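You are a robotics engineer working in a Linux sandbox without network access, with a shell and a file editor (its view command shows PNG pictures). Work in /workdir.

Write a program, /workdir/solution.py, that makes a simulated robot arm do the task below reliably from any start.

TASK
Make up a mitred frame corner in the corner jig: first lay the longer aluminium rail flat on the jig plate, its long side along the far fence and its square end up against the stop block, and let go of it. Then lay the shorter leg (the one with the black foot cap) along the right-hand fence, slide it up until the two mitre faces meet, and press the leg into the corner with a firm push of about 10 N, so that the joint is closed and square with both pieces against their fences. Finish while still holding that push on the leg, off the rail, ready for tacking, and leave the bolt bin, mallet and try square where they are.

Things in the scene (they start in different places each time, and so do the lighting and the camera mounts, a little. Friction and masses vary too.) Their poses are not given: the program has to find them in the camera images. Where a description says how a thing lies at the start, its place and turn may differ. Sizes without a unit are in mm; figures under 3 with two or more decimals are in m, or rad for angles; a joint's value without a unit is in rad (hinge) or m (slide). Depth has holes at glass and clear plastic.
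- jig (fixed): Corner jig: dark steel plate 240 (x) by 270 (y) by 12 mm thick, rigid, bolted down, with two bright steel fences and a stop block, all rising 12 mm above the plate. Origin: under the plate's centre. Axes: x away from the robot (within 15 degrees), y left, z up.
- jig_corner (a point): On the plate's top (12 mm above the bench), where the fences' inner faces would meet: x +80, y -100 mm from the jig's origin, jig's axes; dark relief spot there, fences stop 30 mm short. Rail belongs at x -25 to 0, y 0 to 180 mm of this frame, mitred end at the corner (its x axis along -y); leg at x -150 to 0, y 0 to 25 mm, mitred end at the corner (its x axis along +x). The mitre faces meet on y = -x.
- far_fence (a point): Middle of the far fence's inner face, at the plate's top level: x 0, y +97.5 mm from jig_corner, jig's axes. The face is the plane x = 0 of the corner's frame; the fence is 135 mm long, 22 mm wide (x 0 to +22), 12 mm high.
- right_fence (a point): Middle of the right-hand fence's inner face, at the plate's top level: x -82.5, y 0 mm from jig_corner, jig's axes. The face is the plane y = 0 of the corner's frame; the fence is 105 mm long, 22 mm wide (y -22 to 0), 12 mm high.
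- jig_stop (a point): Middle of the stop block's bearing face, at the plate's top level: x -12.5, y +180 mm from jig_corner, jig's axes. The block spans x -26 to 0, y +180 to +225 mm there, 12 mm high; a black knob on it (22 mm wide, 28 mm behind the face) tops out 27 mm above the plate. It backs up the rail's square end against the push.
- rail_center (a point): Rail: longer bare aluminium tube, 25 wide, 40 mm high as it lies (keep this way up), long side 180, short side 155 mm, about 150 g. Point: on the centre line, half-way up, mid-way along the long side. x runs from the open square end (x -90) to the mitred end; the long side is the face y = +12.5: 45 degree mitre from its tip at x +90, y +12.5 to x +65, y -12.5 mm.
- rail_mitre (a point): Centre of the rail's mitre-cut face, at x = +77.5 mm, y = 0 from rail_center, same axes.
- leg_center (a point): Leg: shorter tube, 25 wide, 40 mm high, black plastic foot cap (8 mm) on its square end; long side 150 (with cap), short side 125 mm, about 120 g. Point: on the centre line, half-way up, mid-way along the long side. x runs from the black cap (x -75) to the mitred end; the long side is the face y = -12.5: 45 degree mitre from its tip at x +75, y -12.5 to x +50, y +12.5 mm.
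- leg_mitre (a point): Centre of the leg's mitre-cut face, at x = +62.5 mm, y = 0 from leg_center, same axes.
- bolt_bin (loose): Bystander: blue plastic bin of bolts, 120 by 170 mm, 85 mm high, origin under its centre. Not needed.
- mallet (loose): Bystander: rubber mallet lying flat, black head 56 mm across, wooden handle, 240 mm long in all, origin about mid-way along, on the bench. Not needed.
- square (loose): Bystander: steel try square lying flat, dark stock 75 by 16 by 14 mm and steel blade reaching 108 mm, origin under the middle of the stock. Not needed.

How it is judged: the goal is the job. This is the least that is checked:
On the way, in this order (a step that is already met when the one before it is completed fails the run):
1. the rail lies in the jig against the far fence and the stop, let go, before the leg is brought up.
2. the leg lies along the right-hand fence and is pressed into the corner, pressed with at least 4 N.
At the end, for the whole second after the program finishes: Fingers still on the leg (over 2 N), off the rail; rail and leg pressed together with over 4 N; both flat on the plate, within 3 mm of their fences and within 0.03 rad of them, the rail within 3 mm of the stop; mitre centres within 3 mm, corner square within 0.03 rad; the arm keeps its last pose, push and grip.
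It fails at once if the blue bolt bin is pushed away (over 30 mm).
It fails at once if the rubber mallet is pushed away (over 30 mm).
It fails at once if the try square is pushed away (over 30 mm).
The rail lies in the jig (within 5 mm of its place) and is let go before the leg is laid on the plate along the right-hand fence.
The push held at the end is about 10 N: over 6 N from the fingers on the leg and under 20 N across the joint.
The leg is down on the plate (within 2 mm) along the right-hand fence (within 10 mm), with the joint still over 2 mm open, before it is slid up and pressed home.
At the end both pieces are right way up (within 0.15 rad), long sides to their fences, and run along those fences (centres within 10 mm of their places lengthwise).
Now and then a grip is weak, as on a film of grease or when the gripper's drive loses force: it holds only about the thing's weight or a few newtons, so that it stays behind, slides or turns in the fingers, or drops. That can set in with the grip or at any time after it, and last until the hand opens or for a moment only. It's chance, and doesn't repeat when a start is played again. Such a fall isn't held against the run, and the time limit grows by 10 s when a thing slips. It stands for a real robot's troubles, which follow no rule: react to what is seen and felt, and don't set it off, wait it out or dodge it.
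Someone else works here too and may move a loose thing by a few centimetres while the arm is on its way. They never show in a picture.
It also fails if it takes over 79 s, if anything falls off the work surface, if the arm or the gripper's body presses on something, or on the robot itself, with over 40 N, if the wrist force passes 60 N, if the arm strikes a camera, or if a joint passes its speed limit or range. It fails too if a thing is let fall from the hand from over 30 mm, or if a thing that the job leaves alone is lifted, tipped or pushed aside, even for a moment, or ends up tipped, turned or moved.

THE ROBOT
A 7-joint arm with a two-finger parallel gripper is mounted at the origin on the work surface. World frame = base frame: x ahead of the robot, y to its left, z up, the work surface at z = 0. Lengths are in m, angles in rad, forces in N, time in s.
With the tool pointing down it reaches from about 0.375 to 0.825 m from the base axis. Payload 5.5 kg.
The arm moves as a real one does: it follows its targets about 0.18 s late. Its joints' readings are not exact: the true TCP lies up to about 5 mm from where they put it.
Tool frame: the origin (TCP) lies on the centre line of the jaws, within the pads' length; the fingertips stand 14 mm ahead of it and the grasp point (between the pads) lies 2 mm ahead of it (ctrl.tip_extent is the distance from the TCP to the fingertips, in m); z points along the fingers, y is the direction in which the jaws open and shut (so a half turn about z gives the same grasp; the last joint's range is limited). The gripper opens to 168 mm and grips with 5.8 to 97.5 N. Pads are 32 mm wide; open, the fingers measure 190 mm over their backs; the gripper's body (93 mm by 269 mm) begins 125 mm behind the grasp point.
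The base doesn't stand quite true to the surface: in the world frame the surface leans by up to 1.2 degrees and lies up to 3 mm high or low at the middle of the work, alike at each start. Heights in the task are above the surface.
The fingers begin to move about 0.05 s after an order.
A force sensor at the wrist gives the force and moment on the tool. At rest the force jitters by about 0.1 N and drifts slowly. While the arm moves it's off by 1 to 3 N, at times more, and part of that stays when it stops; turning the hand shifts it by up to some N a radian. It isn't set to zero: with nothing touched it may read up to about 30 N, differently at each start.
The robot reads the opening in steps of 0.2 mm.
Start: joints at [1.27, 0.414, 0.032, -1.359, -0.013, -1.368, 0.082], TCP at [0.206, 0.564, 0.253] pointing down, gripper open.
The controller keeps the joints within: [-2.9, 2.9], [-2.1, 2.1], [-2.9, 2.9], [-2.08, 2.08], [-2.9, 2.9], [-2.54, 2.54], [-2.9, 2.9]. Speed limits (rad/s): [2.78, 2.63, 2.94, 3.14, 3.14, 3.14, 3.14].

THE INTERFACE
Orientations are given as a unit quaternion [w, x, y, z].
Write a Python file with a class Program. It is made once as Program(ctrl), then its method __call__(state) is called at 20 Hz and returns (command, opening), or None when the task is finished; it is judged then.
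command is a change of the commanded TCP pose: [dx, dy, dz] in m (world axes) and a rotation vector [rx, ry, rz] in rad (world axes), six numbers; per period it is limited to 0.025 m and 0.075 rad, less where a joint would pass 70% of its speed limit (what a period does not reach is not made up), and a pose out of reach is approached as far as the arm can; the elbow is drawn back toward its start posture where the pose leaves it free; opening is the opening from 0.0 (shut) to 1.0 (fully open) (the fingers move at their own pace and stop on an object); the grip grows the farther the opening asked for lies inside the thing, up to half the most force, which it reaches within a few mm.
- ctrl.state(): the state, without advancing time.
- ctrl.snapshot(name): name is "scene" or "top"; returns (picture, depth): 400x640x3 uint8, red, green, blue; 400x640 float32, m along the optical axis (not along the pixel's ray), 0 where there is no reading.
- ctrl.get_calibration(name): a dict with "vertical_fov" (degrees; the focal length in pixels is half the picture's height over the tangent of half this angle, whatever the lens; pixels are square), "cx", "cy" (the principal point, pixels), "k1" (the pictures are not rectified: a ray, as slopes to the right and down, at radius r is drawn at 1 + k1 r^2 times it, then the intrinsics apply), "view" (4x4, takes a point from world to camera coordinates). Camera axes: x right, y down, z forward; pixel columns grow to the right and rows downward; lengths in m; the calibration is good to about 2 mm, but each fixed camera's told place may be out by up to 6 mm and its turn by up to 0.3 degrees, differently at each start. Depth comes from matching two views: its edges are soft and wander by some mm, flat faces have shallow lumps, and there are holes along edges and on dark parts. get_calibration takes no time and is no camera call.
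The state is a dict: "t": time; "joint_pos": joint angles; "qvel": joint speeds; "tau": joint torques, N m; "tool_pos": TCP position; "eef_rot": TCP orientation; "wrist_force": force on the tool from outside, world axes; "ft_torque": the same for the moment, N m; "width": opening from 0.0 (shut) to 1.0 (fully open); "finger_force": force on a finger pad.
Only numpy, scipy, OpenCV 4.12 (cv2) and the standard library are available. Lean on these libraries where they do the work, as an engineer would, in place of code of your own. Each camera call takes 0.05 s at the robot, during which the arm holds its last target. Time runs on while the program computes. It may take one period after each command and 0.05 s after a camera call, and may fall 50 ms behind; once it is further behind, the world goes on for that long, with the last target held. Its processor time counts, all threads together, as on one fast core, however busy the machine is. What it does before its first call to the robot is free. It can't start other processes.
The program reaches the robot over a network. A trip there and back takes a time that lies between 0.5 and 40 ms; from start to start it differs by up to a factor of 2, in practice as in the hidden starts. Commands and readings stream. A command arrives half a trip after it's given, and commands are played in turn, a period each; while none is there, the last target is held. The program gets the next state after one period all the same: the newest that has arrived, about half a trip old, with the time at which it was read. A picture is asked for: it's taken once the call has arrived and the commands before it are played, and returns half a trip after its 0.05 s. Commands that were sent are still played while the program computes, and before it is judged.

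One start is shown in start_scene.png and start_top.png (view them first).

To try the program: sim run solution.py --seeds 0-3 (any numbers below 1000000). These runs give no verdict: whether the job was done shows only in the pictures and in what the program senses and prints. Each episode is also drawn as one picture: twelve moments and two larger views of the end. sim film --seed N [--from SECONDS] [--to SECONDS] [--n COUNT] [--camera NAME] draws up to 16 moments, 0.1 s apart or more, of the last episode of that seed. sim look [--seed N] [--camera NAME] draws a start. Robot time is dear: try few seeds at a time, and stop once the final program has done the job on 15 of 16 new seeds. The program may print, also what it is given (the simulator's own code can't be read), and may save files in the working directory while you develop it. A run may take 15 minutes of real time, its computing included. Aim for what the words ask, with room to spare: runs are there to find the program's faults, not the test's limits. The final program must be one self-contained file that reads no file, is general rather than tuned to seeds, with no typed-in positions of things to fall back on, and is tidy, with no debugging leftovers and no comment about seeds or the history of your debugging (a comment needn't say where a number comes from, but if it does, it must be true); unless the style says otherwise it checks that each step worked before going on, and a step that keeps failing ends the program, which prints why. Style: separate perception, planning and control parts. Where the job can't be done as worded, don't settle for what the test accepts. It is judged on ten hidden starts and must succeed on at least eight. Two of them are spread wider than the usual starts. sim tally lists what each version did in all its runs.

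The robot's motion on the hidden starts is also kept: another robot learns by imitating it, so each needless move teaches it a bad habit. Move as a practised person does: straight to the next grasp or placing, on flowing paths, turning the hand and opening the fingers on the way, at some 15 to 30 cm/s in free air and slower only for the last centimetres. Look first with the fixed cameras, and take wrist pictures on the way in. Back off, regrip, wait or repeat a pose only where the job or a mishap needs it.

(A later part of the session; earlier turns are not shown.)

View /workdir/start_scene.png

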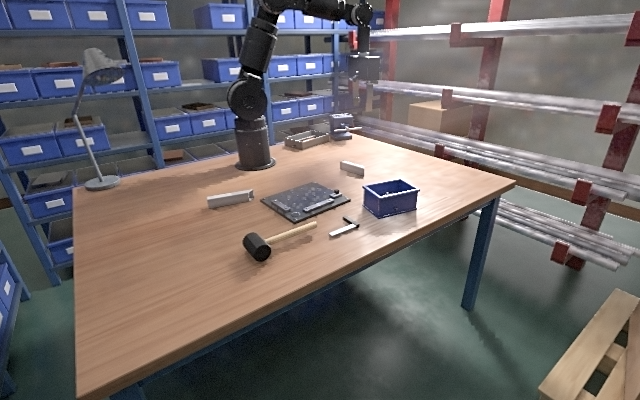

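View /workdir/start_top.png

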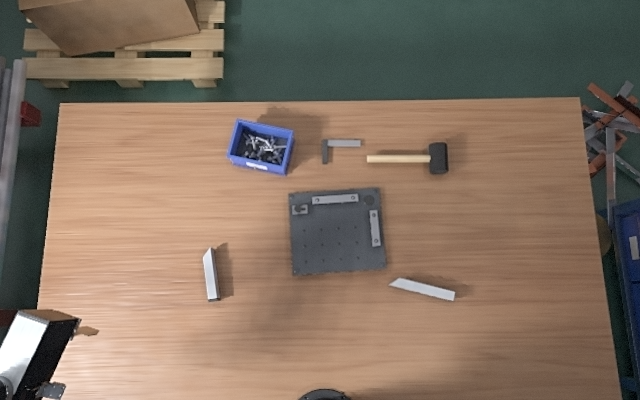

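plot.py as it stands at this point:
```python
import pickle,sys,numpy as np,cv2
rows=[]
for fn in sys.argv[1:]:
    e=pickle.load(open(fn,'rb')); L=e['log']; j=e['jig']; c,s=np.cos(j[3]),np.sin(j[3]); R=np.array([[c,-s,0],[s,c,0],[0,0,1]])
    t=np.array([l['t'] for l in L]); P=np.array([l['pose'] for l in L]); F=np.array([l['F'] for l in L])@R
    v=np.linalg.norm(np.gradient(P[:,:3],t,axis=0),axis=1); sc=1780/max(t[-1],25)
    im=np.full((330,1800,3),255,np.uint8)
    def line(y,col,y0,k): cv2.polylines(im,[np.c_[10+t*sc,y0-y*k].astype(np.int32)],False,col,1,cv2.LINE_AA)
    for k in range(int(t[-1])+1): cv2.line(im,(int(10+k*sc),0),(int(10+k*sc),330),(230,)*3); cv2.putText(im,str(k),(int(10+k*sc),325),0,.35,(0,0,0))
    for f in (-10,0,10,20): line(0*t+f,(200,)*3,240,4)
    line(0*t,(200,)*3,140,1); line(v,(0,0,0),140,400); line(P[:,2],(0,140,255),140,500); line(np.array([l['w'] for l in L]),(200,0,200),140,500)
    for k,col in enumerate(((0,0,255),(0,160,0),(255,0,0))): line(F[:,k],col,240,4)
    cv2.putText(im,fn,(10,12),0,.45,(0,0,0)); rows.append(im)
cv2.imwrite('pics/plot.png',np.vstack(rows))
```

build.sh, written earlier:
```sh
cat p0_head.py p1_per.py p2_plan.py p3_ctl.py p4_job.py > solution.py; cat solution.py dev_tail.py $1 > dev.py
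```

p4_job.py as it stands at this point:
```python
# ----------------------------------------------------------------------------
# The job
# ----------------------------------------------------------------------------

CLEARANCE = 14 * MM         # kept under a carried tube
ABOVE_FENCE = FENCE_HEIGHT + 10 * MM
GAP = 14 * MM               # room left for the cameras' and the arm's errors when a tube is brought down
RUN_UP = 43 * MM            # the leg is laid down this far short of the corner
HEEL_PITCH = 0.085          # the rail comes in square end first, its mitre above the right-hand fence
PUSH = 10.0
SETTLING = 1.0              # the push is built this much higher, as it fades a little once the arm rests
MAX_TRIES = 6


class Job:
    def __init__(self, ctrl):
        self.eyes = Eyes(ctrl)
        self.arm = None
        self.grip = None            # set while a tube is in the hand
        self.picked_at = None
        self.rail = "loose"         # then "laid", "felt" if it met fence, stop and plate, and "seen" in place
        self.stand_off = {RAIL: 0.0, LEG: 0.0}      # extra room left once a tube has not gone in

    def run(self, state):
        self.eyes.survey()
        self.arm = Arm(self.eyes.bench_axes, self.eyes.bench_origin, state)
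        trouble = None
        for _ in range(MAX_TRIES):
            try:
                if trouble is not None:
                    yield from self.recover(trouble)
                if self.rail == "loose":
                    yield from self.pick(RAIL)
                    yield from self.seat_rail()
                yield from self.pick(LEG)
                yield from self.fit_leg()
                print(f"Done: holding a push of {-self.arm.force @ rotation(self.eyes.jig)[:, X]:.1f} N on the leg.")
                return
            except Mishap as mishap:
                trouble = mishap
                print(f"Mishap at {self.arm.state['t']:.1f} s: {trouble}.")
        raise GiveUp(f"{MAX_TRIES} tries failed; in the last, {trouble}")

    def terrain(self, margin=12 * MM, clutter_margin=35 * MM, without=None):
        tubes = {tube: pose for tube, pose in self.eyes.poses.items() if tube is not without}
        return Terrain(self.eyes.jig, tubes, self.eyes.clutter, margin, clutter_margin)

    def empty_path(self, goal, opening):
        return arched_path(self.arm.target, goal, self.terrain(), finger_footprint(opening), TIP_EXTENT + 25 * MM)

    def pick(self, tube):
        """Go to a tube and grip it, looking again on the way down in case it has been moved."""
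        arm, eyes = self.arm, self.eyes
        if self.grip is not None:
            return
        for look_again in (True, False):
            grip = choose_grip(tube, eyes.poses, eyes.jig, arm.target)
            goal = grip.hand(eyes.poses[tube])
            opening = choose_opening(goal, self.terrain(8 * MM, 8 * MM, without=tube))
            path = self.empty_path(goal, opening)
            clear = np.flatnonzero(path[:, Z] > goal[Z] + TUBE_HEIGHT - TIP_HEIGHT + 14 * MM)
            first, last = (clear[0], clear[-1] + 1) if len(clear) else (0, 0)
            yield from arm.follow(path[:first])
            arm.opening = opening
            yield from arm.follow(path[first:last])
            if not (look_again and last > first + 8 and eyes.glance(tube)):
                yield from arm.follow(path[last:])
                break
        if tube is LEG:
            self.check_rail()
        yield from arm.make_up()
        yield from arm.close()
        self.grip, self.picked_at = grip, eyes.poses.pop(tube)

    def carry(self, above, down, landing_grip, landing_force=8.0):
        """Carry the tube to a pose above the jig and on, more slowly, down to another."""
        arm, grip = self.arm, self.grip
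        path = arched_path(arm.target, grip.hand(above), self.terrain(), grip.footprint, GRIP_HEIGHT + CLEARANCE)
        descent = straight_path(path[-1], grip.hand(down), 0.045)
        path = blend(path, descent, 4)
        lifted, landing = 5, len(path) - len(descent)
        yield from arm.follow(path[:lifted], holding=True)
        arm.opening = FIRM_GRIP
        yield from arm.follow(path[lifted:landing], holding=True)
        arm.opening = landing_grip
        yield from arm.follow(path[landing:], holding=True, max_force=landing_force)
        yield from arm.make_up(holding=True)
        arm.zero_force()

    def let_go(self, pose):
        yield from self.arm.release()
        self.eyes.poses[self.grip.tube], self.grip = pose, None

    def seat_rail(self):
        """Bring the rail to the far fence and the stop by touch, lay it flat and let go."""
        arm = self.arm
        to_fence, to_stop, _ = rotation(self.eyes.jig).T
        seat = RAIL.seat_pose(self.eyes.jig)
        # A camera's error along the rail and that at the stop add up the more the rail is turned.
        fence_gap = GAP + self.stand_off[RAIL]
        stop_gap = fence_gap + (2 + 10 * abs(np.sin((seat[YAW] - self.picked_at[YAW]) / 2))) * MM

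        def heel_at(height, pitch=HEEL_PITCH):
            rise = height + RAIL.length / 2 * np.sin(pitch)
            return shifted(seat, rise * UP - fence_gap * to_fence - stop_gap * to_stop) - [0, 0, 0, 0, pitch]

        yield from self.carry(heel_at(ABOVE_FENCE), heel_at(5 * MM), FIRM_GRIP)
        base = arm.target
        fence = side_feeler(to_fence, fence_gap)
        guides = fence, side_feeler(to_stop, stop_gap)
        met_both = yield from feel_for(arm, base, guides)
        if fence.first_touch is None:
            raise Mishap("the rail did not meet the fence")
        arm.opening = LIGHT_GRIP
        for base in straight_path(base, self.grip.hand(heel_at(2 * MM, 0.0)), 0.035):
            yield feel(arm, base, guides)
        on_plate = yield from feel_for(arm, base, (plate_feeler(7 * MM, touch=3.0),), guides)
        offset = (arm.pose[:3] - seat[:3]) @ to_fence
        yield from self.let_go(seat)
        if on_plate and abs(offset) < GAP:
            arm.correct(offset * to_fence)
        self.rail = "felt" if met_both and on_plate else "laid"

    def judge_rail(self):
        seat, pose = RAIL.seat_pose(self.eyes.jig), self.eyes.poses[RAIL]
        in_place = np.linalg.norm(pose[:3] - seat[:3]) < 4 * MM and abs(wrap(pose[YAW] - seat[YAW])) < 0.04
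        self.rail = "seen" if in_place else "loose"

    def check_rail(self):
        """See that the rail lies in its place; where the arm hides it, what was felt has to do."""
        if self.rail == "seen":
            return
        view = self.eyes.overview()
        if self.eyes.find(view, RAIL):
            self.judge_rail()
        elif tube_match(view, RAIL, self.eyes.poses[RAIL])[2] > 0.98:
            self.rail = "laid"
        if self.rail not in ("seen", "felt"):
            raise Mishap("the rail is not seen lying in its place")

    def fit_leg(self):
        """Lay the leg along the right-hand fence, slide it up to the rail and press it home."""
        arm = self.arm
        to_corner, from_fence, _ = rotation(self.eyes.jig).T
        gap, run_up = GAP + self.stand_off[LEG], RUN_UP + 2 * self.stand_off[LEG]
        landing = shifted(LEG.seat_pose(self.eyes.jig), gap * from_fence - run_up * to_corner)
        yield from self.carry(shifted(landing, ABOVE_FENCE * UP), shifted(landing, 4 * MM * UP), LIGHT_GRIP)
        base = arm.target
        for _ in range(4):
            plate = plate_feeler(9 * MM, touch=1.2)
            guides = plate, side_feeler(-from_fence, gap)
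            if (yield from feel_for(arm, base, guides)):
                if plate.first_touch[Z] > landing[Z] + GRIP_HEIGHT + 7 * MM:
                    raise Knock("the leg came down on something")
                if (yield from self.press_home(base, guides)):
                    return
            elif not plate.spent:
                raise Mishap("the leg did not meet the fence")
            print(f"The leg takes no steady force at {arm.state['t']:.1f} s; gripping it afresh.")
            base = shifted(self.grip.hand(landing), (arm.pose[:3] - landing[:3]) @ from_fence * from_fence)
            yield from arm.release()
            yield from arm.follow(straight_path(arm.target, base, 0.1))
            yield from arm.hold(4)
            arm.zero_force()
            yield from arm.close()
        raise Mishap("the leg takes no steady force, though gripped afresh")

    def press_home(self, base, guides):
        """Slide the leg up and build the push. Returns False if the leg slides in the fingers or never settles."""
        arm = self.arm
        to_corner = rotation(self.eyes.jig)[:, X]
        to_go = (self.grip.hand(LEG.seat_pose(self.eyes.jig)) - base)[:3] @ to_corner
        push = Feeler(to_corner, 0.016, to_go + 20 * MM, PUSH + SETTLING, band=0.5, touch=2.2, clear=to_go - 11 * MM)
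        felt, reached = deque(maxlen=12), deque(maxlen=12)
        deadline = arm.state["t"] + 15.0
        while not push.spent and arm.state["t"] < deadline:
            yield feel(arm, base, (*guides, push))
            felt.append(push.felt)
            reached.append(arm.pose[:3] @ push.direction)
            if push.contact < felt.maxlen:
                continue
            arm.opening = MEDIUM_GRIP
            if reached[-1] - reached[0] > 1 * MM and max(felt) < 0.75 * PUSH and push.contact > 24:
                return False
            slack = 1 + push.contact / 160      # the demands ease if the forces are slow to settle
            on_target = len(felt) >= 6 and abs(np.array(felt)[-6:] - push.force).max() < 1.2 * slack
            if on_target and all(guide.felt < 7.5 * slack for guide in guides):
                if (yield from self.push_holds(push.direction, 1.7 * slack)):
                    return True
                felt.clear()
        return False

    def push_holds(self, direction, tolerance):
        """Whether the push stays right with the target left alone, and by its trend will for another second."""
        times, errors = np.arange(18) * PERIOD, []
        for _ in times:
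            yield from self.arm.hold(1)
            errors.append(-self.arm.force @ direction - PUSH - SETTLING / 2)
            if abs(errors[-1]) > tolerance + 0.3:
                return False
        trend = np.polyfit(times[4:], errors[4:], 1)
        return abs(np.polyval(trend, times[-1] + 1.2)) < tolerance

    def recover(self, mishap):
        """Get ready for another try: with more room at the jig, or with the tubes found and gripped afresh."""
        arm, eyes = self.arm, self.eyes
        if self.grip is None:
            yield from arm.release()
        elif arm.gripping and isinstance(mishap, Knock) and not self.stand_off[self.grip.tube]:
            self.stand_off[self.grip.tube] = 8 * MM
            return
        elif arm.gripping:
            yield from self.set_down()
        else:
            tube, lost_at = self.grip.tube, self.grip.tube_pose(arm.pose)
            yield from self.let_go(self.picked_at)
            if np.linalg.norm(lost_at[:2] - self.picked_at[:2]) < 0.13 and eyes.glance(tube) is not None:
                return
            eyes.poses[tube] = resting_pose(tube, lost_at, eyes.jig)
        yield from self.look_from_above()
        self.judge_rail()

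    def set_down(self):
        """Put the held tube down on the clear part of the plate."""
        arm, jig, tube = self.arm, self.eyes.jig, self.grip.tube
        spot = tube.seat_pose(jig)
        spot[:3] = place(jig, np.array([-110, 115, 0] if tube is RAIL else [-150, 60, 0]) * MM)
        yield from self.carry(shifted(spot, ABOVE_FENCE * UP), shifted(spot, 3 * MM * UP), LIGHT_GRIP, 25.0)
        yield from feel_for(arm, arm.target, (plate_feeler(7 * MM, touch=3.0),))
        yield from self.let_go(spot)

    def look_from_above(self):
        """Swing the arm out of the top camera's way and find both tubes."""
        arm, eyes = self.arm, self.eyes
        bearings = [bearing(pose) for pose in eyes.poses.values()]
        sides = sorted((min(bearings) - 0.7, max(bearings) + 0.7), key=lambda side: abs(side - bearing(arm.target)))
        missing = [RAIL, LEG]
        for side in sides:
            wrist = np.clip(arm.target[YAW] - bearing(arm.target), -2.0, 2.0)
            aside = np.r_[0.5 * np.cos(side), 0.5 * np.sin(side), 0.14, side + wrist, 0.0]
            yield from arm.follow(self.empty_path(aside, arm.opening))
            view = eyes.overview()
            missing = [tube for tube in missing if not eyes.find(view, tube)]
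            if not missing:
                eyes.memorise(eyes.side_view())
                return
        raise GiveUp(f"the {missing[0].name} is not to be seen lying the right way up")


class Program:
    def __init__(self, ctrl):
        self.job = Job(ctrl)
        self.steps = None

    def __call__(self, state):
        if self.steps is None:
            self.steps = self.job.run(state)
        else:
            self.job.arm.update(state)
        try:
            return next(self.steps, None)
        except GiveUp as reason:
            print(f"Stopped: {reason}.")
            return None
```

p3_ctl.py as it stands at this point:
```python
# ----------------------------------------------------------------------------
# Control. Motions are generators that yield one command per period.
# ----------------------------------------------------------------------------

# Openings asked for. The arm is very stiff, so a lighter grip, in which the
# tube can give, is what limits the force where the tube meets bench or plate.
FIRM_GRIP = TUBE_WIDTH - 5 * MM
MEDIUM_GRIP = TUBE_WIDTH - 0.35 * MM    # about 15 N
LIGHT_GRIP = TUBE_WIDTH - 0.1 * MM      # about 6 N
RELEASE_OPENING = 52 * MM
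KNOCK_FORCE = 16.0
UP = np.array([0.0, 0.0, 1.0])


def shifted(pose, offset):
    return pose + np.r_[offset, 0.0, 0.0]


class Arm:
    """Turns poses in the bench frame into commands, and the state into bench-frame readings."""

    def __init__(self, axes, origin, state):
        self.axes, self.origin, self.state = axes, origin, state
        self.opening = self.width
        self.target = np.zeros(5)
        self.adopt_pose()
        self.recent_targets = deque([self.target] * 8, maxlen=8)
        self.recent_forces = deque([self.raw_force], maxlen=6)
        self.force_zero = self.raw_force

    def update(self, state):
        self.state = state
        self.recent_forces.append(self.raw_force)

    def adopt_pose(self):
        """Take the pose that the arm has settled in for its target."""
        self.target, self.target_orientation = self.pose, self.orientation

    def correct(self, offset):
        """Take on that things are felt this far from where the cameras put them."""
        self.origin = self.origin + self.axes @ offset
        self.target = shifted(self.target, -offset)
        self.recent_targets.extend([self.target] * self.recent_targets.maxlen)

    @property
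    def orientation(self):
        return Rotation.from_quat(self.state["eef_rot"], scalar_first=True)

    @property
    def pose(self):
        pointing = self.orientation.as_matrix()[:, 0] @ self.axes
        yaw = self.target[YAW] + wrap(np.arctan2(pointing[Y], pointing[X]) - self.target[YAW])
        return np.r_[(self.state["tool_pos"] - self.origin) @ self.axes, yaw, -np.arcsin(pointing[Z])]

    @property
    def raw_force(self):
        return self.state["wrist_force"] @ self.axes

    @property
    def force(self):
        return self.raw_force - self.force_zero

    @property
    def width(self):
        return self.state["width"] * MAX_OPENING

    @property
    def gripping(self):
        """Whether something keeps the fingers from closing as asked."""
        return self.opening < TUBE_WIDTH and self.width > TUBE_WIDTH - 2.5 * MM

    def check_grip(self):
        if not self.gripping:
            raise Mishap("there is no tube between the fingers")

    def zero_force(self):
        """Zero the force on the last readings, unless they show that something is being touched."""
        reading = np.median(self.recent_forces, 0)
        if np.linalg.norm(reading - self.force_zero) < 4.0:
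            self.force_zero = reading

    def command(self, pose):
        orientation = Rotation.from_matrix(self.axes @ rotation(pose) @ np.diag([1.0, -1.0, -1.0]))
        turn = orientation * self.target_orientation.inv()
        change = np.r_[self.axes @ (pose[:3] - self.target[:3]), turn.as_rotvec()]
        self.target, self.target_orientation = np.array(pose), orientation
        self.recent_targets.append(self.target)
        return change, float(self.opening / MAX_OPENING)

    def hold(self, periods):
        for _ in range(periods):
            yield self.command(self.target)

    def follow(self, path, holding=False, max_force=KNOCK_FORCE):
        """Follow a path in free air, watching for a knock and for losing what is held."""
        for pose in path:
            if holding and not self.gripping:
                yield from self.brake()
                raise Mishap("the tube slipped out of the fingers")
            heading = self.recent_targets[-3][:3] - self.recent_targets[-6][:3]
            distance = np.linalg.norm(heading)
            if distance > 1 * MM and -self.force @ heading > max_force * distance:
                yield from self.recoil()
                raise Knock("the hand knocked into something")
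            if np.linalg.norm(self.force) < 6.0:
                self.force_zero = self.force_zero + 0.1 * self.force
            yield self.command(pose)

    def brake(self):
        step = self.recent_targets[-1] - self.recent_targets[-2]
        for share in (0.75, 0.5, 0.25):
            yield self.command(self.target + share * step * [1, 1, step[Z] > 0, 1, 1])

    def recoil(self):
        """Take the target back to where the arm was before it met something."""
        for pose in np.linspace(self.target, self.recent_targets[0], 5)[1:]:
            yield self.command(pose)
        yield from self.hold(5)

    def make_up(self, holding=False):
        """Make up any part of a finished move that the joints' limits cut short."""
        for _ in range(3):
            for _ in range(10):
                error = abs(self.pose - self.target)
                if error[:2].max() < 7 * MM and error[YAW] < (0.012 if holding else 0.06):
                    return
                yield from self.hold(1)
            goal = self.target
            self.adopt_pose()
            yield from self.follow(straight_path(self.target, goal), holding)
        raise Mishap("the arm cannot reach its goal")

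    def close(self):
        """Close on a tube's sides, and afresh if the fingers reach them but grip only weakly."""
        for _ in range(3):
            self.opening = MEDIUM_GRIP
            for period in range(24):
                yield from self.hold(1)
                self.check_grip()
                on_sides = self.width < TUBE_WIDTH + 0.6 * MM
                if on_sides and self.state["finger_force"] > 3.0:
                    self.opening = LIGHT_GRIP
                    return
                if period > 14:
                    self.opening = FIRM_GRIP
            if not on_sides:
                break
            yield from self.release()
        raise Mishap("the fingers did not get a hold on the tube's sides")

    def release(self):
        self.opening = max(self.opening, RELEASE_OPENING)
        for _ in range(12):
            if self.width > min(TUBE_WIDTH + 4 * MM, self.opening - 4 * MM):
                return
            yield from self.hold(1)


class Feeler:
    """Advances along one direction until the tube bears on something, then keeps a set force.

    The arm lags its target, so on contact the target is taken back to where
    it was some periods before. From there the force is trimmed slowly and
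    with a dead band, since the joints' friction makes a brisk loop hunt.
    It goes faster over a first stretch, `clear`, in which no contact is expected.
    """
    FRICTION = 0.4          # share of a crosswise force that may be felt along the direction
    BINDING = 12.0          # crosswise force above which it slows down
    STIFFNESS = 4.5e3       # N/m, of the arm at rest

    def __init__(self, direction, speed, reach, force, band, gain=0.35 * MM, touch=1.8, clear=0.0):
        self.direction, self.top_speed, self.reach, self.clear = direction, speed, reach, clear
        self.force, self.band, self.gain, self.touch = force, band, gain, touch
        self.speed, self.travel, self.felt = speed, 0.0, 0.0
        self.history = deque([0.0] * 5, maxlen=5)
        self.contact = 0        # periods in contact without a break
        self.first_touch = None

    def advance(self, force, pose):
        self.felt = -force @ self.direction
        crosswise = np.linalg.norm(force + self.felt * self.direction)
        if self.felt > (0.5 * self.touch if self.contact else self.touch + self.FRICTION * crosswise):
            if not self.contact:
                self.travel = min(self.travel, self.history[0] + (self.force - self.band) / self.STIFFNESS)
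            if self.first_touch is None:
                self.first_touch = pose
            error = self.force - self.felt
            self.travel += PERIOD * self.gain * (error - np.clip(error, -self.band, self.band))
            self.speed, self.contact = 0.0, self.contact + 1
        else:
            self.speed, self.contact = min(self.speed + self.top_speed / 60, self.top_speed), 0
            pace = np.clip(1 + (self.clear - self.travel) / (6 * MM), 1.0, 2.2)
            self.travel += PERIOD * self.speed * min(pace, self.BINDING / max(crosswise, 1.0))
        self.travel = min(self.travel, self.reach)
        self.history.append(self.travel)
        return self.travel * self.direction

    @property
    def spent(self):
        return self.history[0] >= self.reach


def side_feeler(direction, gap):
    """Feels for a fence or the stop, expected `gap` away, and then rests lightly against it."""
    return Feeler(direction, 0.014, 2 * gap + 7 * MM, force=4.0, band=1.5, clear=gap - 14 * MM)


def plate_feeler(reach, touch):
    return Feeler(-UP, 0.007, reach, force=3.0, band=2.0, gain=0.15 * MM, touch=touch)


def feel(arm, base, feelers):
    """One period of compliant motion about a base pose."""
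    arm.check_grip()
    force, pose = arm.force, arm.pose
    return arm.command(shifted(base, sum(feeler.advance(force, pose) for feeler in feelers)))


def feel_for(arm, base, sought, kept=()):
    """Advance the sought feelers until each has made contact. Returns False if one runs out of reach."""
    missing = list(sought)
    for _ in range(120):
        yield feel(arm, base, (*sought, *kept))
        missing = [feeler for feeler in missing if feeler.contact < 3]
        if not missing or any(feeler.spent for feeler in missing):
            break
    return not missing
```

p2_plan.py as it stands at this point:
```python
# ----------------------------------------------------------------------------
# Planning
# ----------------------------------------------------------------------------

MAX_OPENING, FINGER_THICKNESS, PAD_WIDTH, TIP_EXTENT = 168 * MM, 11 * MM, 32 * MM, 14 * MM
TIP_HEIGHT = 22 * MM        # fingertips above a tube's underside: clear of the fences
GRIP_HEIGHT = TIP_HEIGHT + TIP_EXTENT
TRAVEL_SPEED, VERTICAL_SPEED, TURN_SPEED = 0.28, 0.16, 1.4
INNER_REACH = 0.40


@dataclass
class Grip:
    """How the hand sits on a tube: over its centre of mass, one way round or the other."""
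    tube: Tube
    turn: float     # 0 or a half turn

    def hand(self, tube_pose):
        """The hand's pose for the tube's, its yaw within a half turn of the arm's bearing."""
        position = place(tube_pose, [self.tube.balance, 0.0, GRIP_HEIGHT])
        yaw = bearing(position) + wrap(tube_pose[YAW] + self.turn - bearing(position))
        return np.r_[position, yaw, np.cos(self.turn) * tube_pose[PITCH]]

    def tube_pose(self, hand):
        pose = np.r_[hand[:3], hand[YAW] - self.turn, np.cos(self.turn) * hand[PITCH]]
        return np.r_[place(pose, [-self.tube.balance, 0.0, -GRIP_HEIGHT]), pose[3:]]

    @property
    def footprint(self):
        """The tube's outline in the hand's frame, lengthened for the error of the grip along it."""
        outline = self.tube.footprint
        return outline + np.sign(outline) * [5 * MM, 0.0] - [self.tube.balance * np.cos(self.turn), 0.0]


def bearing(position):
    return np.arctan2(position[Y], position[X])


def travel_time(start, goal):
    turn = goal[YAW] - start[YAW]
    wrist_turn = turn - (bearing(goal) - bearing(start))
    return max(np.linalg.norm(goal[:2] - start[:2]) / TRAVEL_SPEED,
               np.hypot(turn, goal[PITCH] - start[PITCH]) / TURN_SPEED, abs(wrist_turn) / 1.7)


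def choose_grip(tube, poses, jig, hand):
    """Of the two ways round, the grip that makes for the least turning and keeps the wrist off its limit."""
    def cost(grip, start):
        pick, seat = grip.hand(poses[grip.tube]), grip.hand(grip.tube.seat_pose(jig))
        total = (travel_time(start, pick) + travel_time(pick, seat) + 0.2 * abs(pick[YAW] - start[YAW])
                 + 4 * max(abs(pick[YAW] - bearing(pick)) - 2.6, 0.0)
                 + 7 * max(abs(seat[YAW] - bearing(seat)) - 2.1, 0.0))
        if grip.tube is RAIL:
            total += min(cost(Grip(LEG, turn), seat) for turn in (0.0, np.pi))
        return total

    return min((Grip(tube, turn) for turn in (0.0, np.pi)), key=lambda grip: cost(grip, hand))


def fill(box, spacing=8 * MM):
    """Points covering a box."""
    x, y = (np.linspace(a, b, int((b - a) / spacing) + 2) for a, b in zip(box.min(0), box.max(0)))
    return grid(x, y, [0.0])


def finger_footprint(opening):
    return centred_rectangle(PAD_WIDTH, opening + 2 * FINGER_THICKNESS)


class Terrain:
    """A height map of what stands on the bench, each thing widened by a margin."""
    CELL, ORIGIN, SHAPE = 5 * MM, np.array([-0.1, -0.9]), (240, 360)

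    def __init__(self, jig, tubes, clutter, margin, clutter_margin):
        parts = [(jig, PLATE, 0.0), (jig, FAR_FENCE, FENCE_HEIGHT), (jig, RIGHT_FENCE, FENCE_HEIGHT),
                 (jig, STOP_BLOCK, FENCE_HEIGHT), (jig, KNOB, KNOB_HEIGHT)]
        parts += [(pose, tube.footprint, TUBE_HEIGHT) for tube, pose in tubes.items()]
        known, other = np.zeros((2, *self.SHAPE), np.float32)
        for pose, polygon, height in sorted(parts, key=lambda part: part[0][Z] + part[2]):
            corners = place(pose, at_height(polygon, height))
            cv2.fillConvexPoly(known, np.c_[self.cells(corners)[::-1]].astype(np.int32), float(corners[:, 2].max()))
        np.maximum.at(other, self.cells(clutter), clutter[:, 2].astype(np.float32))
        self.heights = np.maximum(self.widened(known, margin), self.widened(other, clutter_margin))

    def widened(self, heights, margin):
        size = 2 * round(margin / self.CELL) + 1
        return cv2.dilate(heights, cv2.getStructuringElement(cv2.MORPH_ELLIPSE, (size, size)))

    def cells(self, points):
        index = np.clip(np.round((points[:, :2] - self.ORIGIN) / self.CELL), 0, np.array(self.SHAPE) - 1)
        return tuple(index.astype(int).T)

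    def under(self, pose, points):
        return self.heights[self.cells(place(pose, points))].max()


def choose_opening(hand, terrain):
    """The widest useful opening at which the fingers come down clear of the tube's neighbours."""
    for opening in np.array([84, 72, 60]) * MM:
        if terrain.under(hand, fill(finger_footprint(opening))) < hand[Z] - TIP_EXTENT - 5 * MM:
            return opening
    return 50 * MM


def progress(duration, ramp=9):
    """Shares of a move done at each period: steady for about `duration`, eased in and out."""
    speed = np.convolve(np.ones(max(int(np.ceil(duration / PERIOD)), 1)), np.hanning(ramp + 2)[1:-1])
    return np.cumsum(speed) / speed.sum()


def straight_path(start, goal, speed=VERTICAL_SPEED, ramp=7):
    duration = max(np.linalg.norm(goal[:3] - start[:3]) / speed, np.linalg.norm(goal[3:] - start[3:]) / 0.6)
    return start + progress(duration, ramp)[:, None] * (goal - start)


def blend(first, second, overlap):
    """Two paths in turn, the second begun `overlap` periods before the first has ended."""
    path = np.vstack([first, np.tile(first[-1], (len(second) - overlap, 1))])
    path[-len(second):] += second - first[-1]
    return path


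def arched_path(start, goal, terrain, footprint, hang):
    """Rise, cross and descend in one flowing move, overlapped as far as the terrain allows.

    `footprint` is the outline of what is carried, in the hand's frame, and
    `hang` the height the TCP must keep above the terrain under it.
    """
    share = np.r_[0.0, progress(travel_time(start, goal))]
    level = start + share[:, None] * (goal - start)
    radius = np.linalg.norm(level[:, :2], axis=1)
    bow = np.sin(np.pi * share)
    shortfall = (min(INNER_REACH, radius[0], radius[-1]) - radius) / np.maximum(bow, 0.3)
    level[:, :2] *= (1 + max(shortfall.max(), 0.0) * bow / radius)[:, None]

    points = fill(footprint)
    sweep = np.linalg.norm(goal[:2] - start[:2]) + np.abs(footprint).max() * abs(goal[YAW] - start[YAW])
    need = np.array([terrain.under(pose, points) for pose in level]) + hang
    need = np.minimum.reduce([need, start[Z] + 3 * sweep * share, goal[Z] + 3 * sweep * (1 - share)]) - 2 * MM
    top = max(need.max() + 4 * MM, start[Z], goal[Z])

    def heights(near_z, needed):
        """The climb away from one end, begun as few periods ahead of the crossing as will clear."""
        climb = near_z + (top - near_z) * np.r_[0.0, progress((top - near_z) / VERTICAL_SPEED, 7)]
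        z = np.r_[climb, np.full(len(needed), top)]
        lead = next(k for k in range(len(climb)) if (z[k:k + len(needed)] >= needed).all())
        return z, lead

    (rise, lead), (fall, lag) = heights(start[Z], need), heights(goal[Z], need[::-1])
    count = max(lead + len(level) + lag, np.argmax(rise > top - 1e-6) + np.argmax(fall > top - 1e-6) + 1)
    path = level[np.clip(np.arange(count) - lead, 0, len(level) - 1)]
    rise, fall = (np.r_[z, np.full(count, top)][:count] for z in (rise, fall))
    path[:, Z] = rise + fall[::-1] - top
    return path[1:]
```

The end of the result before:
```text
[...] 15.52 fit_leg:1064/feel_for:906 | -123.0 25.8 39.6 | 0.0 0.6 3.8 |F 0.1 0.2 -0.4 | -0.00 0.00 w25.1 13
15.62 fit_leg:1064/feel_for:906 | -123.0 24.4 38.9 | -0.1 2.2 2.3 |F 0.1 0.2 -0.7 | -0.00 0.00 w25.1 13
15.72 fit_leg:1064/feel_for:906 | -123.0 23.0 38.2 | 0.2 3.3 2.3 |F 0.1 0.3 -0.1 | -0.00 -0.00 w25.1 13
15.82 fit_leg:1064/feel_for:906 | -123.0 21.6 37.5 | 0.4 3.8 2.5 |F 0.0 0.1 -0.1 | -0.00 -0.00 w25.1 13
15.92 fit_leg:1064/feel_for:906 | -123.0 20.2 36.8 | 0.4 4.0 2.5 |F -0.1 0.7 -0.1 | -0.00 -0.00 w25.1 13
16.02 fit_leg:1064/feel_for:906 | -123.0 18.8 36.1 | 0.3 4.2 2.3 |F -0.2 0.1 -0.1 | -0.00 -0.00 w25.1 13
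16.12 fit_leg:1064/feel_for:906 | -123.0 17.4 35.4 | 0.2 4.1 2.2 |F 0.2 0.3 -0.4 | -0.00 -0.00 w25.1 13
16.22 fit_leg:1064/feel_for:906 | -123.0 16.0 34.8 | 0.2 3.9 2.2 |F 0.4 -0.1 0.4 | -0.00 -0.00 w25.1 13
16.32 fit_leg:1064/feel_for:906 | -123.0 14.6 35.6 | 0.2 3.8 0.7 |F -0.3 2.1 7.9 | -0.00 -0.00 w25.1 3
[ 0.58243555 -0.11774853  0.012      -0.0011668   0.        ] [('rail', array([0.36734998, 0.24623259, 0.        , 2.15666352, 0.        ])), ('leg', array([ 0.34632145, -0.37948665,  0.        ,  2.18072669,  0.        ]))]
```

```bash
cd /workdir; python3 - <<'E'
p=open('p4_job.py').read()
p=p.replace("HEEL_PITCH = 0.085 ","HEEL_PITCH = 0.11  ")
p=p.replace("heel_at(5 * MM), FIRM_GRIP)","heel_at(5 * MM), MEDIUM_GRIP)")
p=p.replace('''        if on_plate and abs(offset) < GAP:
            arm.correct''','''        if fence.contact or met_both:
            arm.correct''')
p=p.replace("to_go + 20 * MM, PUSH","to_go + 26 * MM, PUSH")
p=p.replace('''            arm.opening = MEDIUM_GRIP
            if reached''','''            arm.opening = MEDIUM_GRIP
            for guide in guides:
                guide.stay()
            if reached''')
a=p.index("        elif arm.gripping and isinstance"); b=p.index("        else:\n            tube, lost_at")
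p=p[:a]+'''        elif arm.gripping:
            first_time, self.stand_off[self.grip.tube] = not self.stand_off[self.grip.tube], 8 * MM
            if first_time and isinstance(mishap, Knock):
                return
            yield from self.set_down()
'''+p[b:]
open('p4_job.py','w').write(p)
p=open('p3_ctl.py').read()
p=p.replace('''    @property
    def spent(self):''','''    def stay(self):
        """If in contact, only trim the force from now on, however little is felt."""
        if self.contact:
            self.touch = -np.inf

    @property
    def spent(self):''')
open('p3_ctl.py','w').write(p)
p=open('p2_plan.py').read()
p=p.replace('''        return self.heights[self.cells(place(pose, points))].max()
''','''        """The height of the pose at which the first of the points it carries would touch."""
        points = place(pose, points)
        return (self.heights[self.cells(points)] - points[:, Z]).max() + pose[Z]
''')
open('p2_plan.py','w').write(p)
E
mv data/run_* old/; sh build.sh; for s in 108 110 100; do sim run dev.py --seeds $s | grep -v -E ' 0.[0-2]. find|drawn|^1 run|printed' | sed 's/(forces smoothed.*limit)//'; done; python3 plot.py data/run_*
cat > summ2.py <<'E'
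import pickle,sys,numpy as np
for fn in sys.argv[1:]:
    e=pickle.load(open(fn,'rb')); j=e['jig']; c,s=np.cos(j[3]),np.sin(j[3]); R=np.array([[c,-s,0],[s,c,0],[0,0,1]]); L=e['log']
    a=[l for l in L if any('seat_rail' in x for x in l['tag']) and 'let_go' not in str(l['tag'])]; b=[l for l in L if 'press_home' in str(l['tag'])]
    if a and b: print(fn[-17:],'rail',np.round((a[-1]['pose'][:3]-j[:3])@R*1e3-[-12.5,96,36],1),'leg',np.round((b[-1]['pose'][:3]-j[:3])@R*1e3-[-80,12.5,36],1),'push s %.1f'%(len(b)*.05))
E
python3 summ2.py old/run_215* old/run_216* data/run_*
```

View /workdir/pics/plot.png

```text
seed 108: ran (32.18 s, 0.06 s of it while the program computed)
  peaks : {'wrist_N': 25.02, 'joint_speed': 0.43}; upsets: ['rail was moved 27 mm at 3.3 s']
    3.97 glance rail True [-14.2 -21.8   0.0   0.0   0.0]
    13.05 glance leg False
    13.53 find rail True [  526.2   -59.9    12.0 -1661.8     0.0] vs seat [-0.3  0.7  0.0] -0.016
    Done: holding a push of 9.7 N on the leg.
    END 27.38
    30.80 find rail True [  525.9   -60.5    12.0 -1664.0     0.0] vs seat [0.3 0.4 0.0] -0.018
    30.80 find leg True [ 455.7 -132.4   12.0  -81.7    0.0] vs seat [-1.7  0.2  0.0] -0.007
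    after end: F min [-9.7  2.4 -2.1] max [-8.0  3.3 -0.0] ff 0.0
    /workdir/data/run_2162023_17338.pkl
seed 110: ran (31.08 s, 0.06 s of it while the program computed)
  peaks : {'wrist_N': 18.96, 'joint_speed': 0.51}
    2.07 glance rail False
    11.90 glance leg False
    12.38 find rail True [  570.8   -27.3    12.0 -1572.9     0.0] vs seat [-0.5  0.7  0.0] -0.001
    Done: holding a push of 9.9 N on the leg.
    END 26.23
    29.70 find rail True [  570.8   -27.3    12.0 -1572.6     0.0] vs seat [-0.5  0.7  0.0] -0.001
    29.70 find leg True [ 506.1 -105.2   12.0    9.8    0.0] vs seat [-1.4 -0.0  0.0] 0.011
    after end: F min [-10.0   3.7   2.3] max [-8.8  4.1  3.6] ff 0.0
    /workdir/data/run_2162225_17999.pkl
seed 100: ran (26.62 s, 0.05 s of it while the program computed)
  peaks : {'wrist_N': 33.13, 'joint_speed': 0.3}
    2.16 glance rail False
    10.79 glance leg None
    11.27 find rail True [  649.8  -137.2    12.0 -1797.9     0.0] vs seat [-1.0 -0.2  0.0] -0.0
    Done: holding a push of 10.5 N on the leg.
    END 21.62
    25.24 find rail True [  649.8  -138.3    12.0 -1802.2     0.0] vs seat [0.1 0.0 0.0] -0.005
    25.24 find leg True [ 569.9 -199.1   12.0 -216.6    0.0] vs seat [-1.7  0.2  0.0] 0.01
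    after end: F min [-10.5   3.3   0.5] max [-9.4  3.7  1.5] ff 0.0
    /workdir/data/run_2162415_18662.pkl
2151065_28900.pkl rail [-5.3 -4.  -0.1] leg [-2.3 -3.9 -0.9] push s 3.7
2151219_29927.pkl rail [ 7.8  7.9 -0.4] leg [ 0.  -1.3 -2.8] push s 5.7
2151429_30918.pkl rail [6.3 4.7 0.3] leg [  0.  -10.1   1.2] push s 4.2
2153328_31864.pkl rail [  5.7 -23.1   0.7] leg [  1.  -10.2   1.3] push s 3.6
2153499_32525.pkl rail [3.2 1.  2.2] leg [-0.3 -0.4  0. ] push s 3.2
n_2153657_929.pkl rail [ 1.7  2.9 -1.7] leg [1.9 2.7 0.5] push s 3.9
_2154681_1729.pkl rail [2.7 4.4 0.3] leg [-34.8  -5.1   0. ] push s 7.9
_2158316_7785.pkl rail [3.3 7.7 0.9] leg [ 0.4  6.4 -1.4] push s 6.8
_2158565_8652.pkl rail [ -3.4 -10.9  -1.1] leg [-1.4 -7.4 -2.6] push s 5.1
2159679_12354.pkl rail [-1.2  1.   3.3] leg [ 1.7 -2.1 -1.3] push s 6.5
2160561_15899.pkl rail [ 2.2 -1.3  3.3] leg [-1.3  0.9 -1.1] push s 10.7
2160788_16564.pkl rail [15.  -8.8  1.1] leg [-39.4  -2.3   0.6] push s 8.6
2162023_17338.pkl rail [2.3 1.7 0.8] leg [-1.6  0.9 -0.6] push s 9.2
2162225_17999.pkl rail [15.  -8.6  1.2] leg [ 0.8 -2.4  2.2] push s 9.0
2162415_18662.pkl rail [3.3 3.7 0.7] leg [ 0.6  6.5 -1.2] push s 6.9
```

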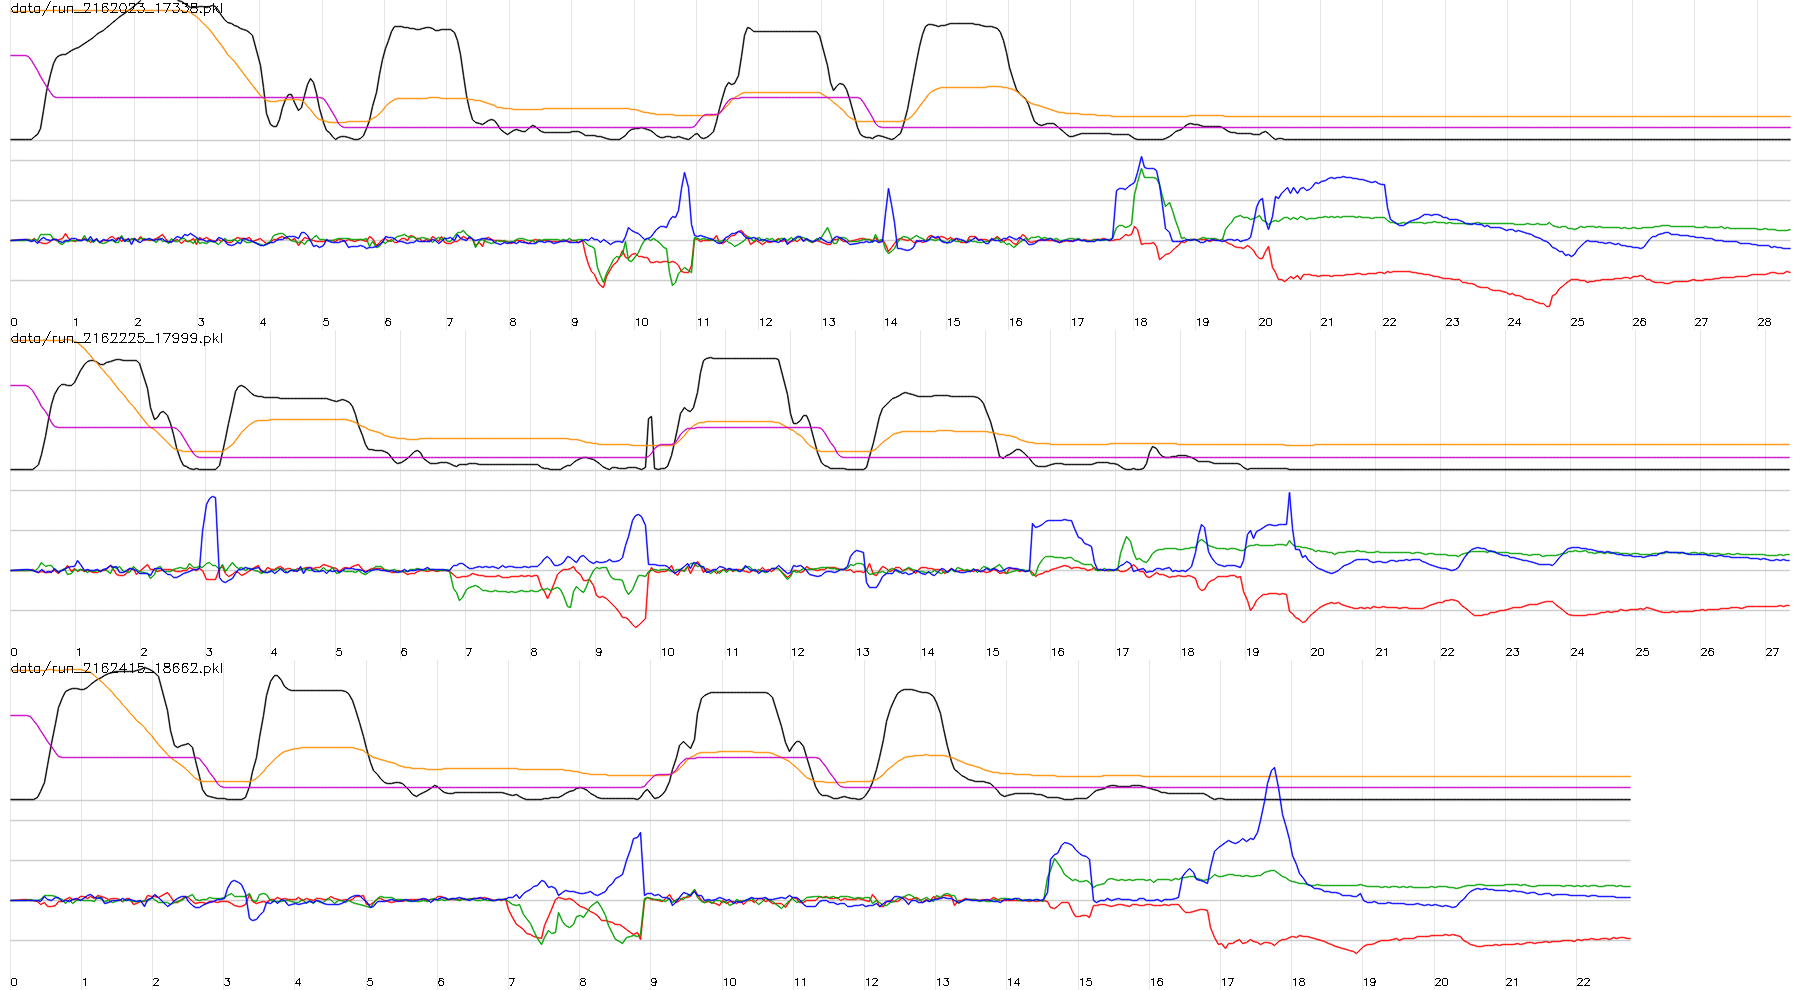

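```bash
cd /workdir; cat > pq.py <<'E'
import pickle,sys,numpy as np
np.set_printoptions(precision=1,suppress=True,linewidth=200,floatmode='fixed')
e=pickle.load(open(sys.argv[1],'rb')); t0,t1=map(float,sys.argv[2:4]); j=e['jig']; c,s=np.cos(j[3]),np.sin(j[3]); R=np.array([[c,-s,0],[s,c,0],[0,0,1]])
L=[l for l in e['log'] if t0<=l['t']<=t1]; q0=np.array(L[0]['q']); p0=L[0]['pose']; T0=L[0]['target']
for l in L[::6]: print('%.1f'%l['t'],(l['tag']or[''])[-1][:5],(np.array(l['q'])-q0)*1e3,'dp um',((l['pose']-p0)[:3]@R*1e6).round(),'dT',((l['target']-T0)[:3]@R*1e6).round(),l['F']@R)
E
python3 pq.py data/run_2162225* 20.5 28; echo; python3 pq.py data/run_2162023* 22 29
```

```text
20.5 press [0.0 0.0 0.0 0.0 0.0 0.0 0.0] dp um [0.0 0.0 0.0] dT [0.0 0.0 0.0] [-8.9  4.5  1.0]
20.8 press [-4.6 -1.7  6.3 -1.4 -4.3 -0.0  3.6] dp um [ 6.0 -3.0  2.0] dT [108.0   0.0   0.0] [-9.5  4.6  2.5]
21.1 press [-8.8 -3.2 12.0 -2.8 -8.2 -0.0  6.8] dp um [16.0 -8.0  8.0] dT [231.0  -0.0   0.0] [-9.1  4.5  2.0]
21.4 press [-12.6  -4.5  17.1  -4.0 -11.6  -0.0   9.7] dp um [23.0 -3.0 12.0] dT [340.0  -0.0   0.0] [-9.5  4.3  2.3]
21.7 hold: [-15.9  -5.7  21.7  -5.1 -14.8  -0.0  12.3] dp um [ 25.0 -22.0  16.0] dT [357.0  -0.0   0.0] [-9.5  4.1  2.2]
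22.0 hold: [-19.0  -6.9  25.8  -6.2 -17.6   0.0  14.6] dp um [ 35.0 -15.0  38.0] dT [357.0  -0.0   0.0] [-8.1  3.9  0.4]
22.3 press [-21.7  -7.8  29.5  -7.1 -20.0  -0.0  16.7] dp um [ 39.0 -13.0  48.0] dT [638.0   0.0 -28.0] [-8.9  4.0  2.0]
22.6 press [-24.2  -8.6  32.9  -7.8 -22.2  -0.1  18.6] dp um [ 62.0 -19.0  53.0] dT [665.0   0.0 -17.0] [-11.5   4.7   5.4]
22.9 hold: [-26.4  -9.4  35.8  -8.5 -24.2  -0.0  20.2] dp um [ 74.0 -17.0  59.0] dT [665.0   0.0 -17.0] [-10.1   4.3   3.9]
23.2 hold: [-28.3 -10.1  38.5  -9.2 -26.0  -0.0  21.7] dp um [ 63.0 -16.0  59.0] dT [665.0   0.0 -17.0] [-9.3  4.0  2.6]
23.5 hold: [-30.1 -10.8  40.9  -9.8 -27.6  -0.0  23.0] dp um [ 54.0 -23.0  66.0] dT [665.0   0.0 -17.0] [-8.3  3.9  1.5]
23.8 press [-31.7 -11.3  43.0 -10.3 -29.1  -0.0  24.2] dp um [ 72.0 -32.0  74.0] dT [896.0   0.0 -17.0] [-9.4  3.9  3.0]
24.1 hold: [-33.1 -11.7  45.0 -10.7 -30.3  -0.1  25.4] dp um [ 68.0 -21.0  50.0] dT [908.0  -0.0  -5.0] [-11.4   4.7   5.7]
24.4 hold: [-34.4 -12.2  46.7 -11.2 -31.5  -0.1  26.3] dp um [ 79.0 -31.0  71.0] dT [908.0  -0.0  -5.0] [-10.8   4.4   4.7]
24.7 hold: [-35.6 -12.6  48.3 -11.6 -32.5  -0.1  27.2] dp um [ 83.0 -22.0  69.0] dT [908.0  -0.0  -5.0] [-10.3   4.3   3.9]
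25.0 press [-36.6 -13.0  49.7 -12.0 -33.5  -0.0  28.0] dp um [ 78.0 -27.0  71.0] dT [921.0   0.0  -5.0] [-9.8  4.1  3.3]
25.3 hold: [-37.6 -13.3  51.0 -12.2 -34.3  -0.0  28.7] dp um [ 89.0 -27.0  73.0] dT [993.0  -0.0  -5.0] [-10.1   4.1   3.7]
25.6 hold: [-38.4 -13.6  52.1 -12.5 -35.0  -0.1  29.3] dp um [ 86.0 -29.0  69.0] dT [993.0  -0.0  -5.0] [-10.5   4.3   4.4]
25.9 hold: [-39.2 -13.9  53.2 -12.8 -35.7  -0.1  29.9] dp um [ 77.0 -25.0  69.0] dT [993.0  -0.0  -5.0] [-10.2   4.3   4.0]
26.2  [-39.9 -14.1  54.1 -13.0 -36.3  -0.0  30.4] dp um [ 89.0 -25.0  73.0] dT [993.0  -0.0  -5.0] [-9.9  4.1  3.5]
26.5  [-40.5 -14.3  54.9 -13.3 -36.9  -0.0  30.9] dp um [ 79.0 -26.0  69.0] dT [993.0  -0.0  -5.0] [-9.5  3.9  3.2]
26.8  [-41.1 -14.5  55.7 -13.4 -37.4  -0.0  31.3] dp um [ 74.0 -38.0  72.0] dT [993.0  -0.0  -5.0] [-9.2  3.9  2.9]
27.1  [-41.6 -14.7  56.4 -13.6 -37.8  -0.0  31.7] dp um [ 95.0 -33.0  82.0] dT [993.0  -0.0  -5.0] [-9.0  3.7  2.5]

22.0 press [0.0 0.0 0.0 0.0 0.0 0.0 0.0] dp um [0.0 0.0 0.0] dT [0.0 0.0 0.0] [-8.4  5.7 13.9]
22.3 press [-1.4 -0.3  1.8 -0.0 -1.3 -0.5  1.2] dp um [15.0 -5.0 37.0] dT [279.0  -0.0  25.0] [-7.8  4.3  3.7]
22.6 press [-2.8 -0.6  3.6 -0.0 -2.5 -1.0  2.3] dp um [ 12.0 -16.0  27.0] dT [529.0  -0.0  36.0] [-8.4  4.3  5.9]
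22.9 press [-4.2 -0.9  5.4 -0.0 -3.7 -1.5  3.4] dp um [ 39.0 -25.0  40.0] dT [692.0   0.0  91.0] [-9.3  4.5  6.0]
23.2 press [-5.6 -1.2  7.1 -0.0 -4.8 -1.9  4.4] dp um [ 62.0 -19.0  66.0] dT [771.0  -0.0 103.0] [-10.0   4.2   5.0]
23.5 hold: [-6.9 -1.5  8.7 -0.1 -5.9 -2.3  5.3] dp um [ 93.0 -31.0 116.0] dT [771.0  -0.0 103.0] [-11.6   4.3   4.0]
23.8 hold: [-8.1 -1.9 10.3 -0.1 -6.9 -2.8  6.2] dp um [138.0 -24.0 193.0] dT [771.0  -0.0 103.0] [-12.7   4.0   3.1]
24.1 press [-9.3 -2.3 11.7 -0.1 -7.8 -3.2  7.1] dp um [180.0 -34.0 279.0] dT [660.0  -0.0 103.0] [-14.0   4.0   2.2]
24.4 press [-10.3  -2.9  13.1  -0.1  -8.7  -3.6   7.8] dp um [234.0 -43.0 443.0] dT [326.0  -0.0 101.0] [-15.3   4.0   0.8]
24.7 press [-11.2  -3.7  14.2  -0.3  -9.5  -3.9   8.4] dp um [308.0 -26.0 670.0] dT [-123.0    0.0   39.0] [-14.0   3.7  -1.9]
25.0 press [-12.1  -4.5  15.4  -0.9 -10.4  -3.8   9.1] dp um [317.0 -10.0 838.0] dT [-162.0   -0.0 -151.0] [-9.9  2.9 -4.0]
25.3 hold: [-13.0  -4.9  16.6  -1.1 -11.1  -3.8   9.7] dp um [315.0 -12.0 829.0] dT [-152.0   -0.0 -185.0] [-10.4   3.4  -0.3]
25.6 hold: [-13.9  -5.2  17.8  -1.4 -11.9  -3.8  10.3] dp um [316.0  -6.0 838.0] dT [-152.0   -0.0 -185.0] [-9.8  3.1 -0.7]
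25.9 hold: [-14.8  -5.6  18.9  -1.7 -12.7  -3.7  11.0] dp um [322.0  -2.0 838.0] dT [-152.0   -0.0 -185.0] [-9.4  2.9 -1.6]
26.2 press [-15.6  -5.9  20.0  -1.9 -13.4  -3.8  11.6] dp um [328.0  -8.0 844.0] dT [ -43.0   -0.0 -285.0] [-9.8  3.1 -0.9]
26.5 hold: [-16.5  -6.0  21.1  -2.1 -14.0  -3.8  12.2] dp um [330.0  -6.0 802.0] dT [ -30.0   -0.0 -292.0] [-10.8   3.5   1.8]
26.8 hold: [-17.3  -6.4  22.2  -2.3 -14.8  -3.8  12.8] dp um [321.0  -8.0 802.0] dT [ -30.0   -0.0 -292.0] [-10.5   3.3   1.0]
27.1 hold: [-18.1  -6.7  23.2  -2.6 -15.4  -3.8  13.3] dp um [330.0  -8.0 811.0] dT [ -30.0   -0.0 -292.0] [-10.1   3.1   0.6]
27.4  [-18.9  -7.0  24.1  -2.8 -16.1  -3.8  13.9] dp um [324.0 -18.0 811.0] dT [ -30.0   -0.0 -292.0] [-9.4  3.3 -0.0]
27.7  [-19.6  -7.2  25.1  -3.1 -16.7  -3.7  14.4] dp um [319.0  -7.0 808.0] dT [ -30.0   -0.0 -292.0] [-9.2  2.8 -0.8]
28.0  [-20.3  -7.5  26.1  -3.3 -17.3  -3.7  14.9] dp um [326.0 -13.0 816.0] dT [ -30.0   -0.0 -292.0] [-8.7  2.7 -1.3]
28.3  [-21.0  -7.8  27.0  -3.5 -17.9  -3.7  15.5] dp um [315.0 -12.0 816.0] dT [ -30.0   -0.0 -292.0] [-8.4  2.4 -1.8]
```

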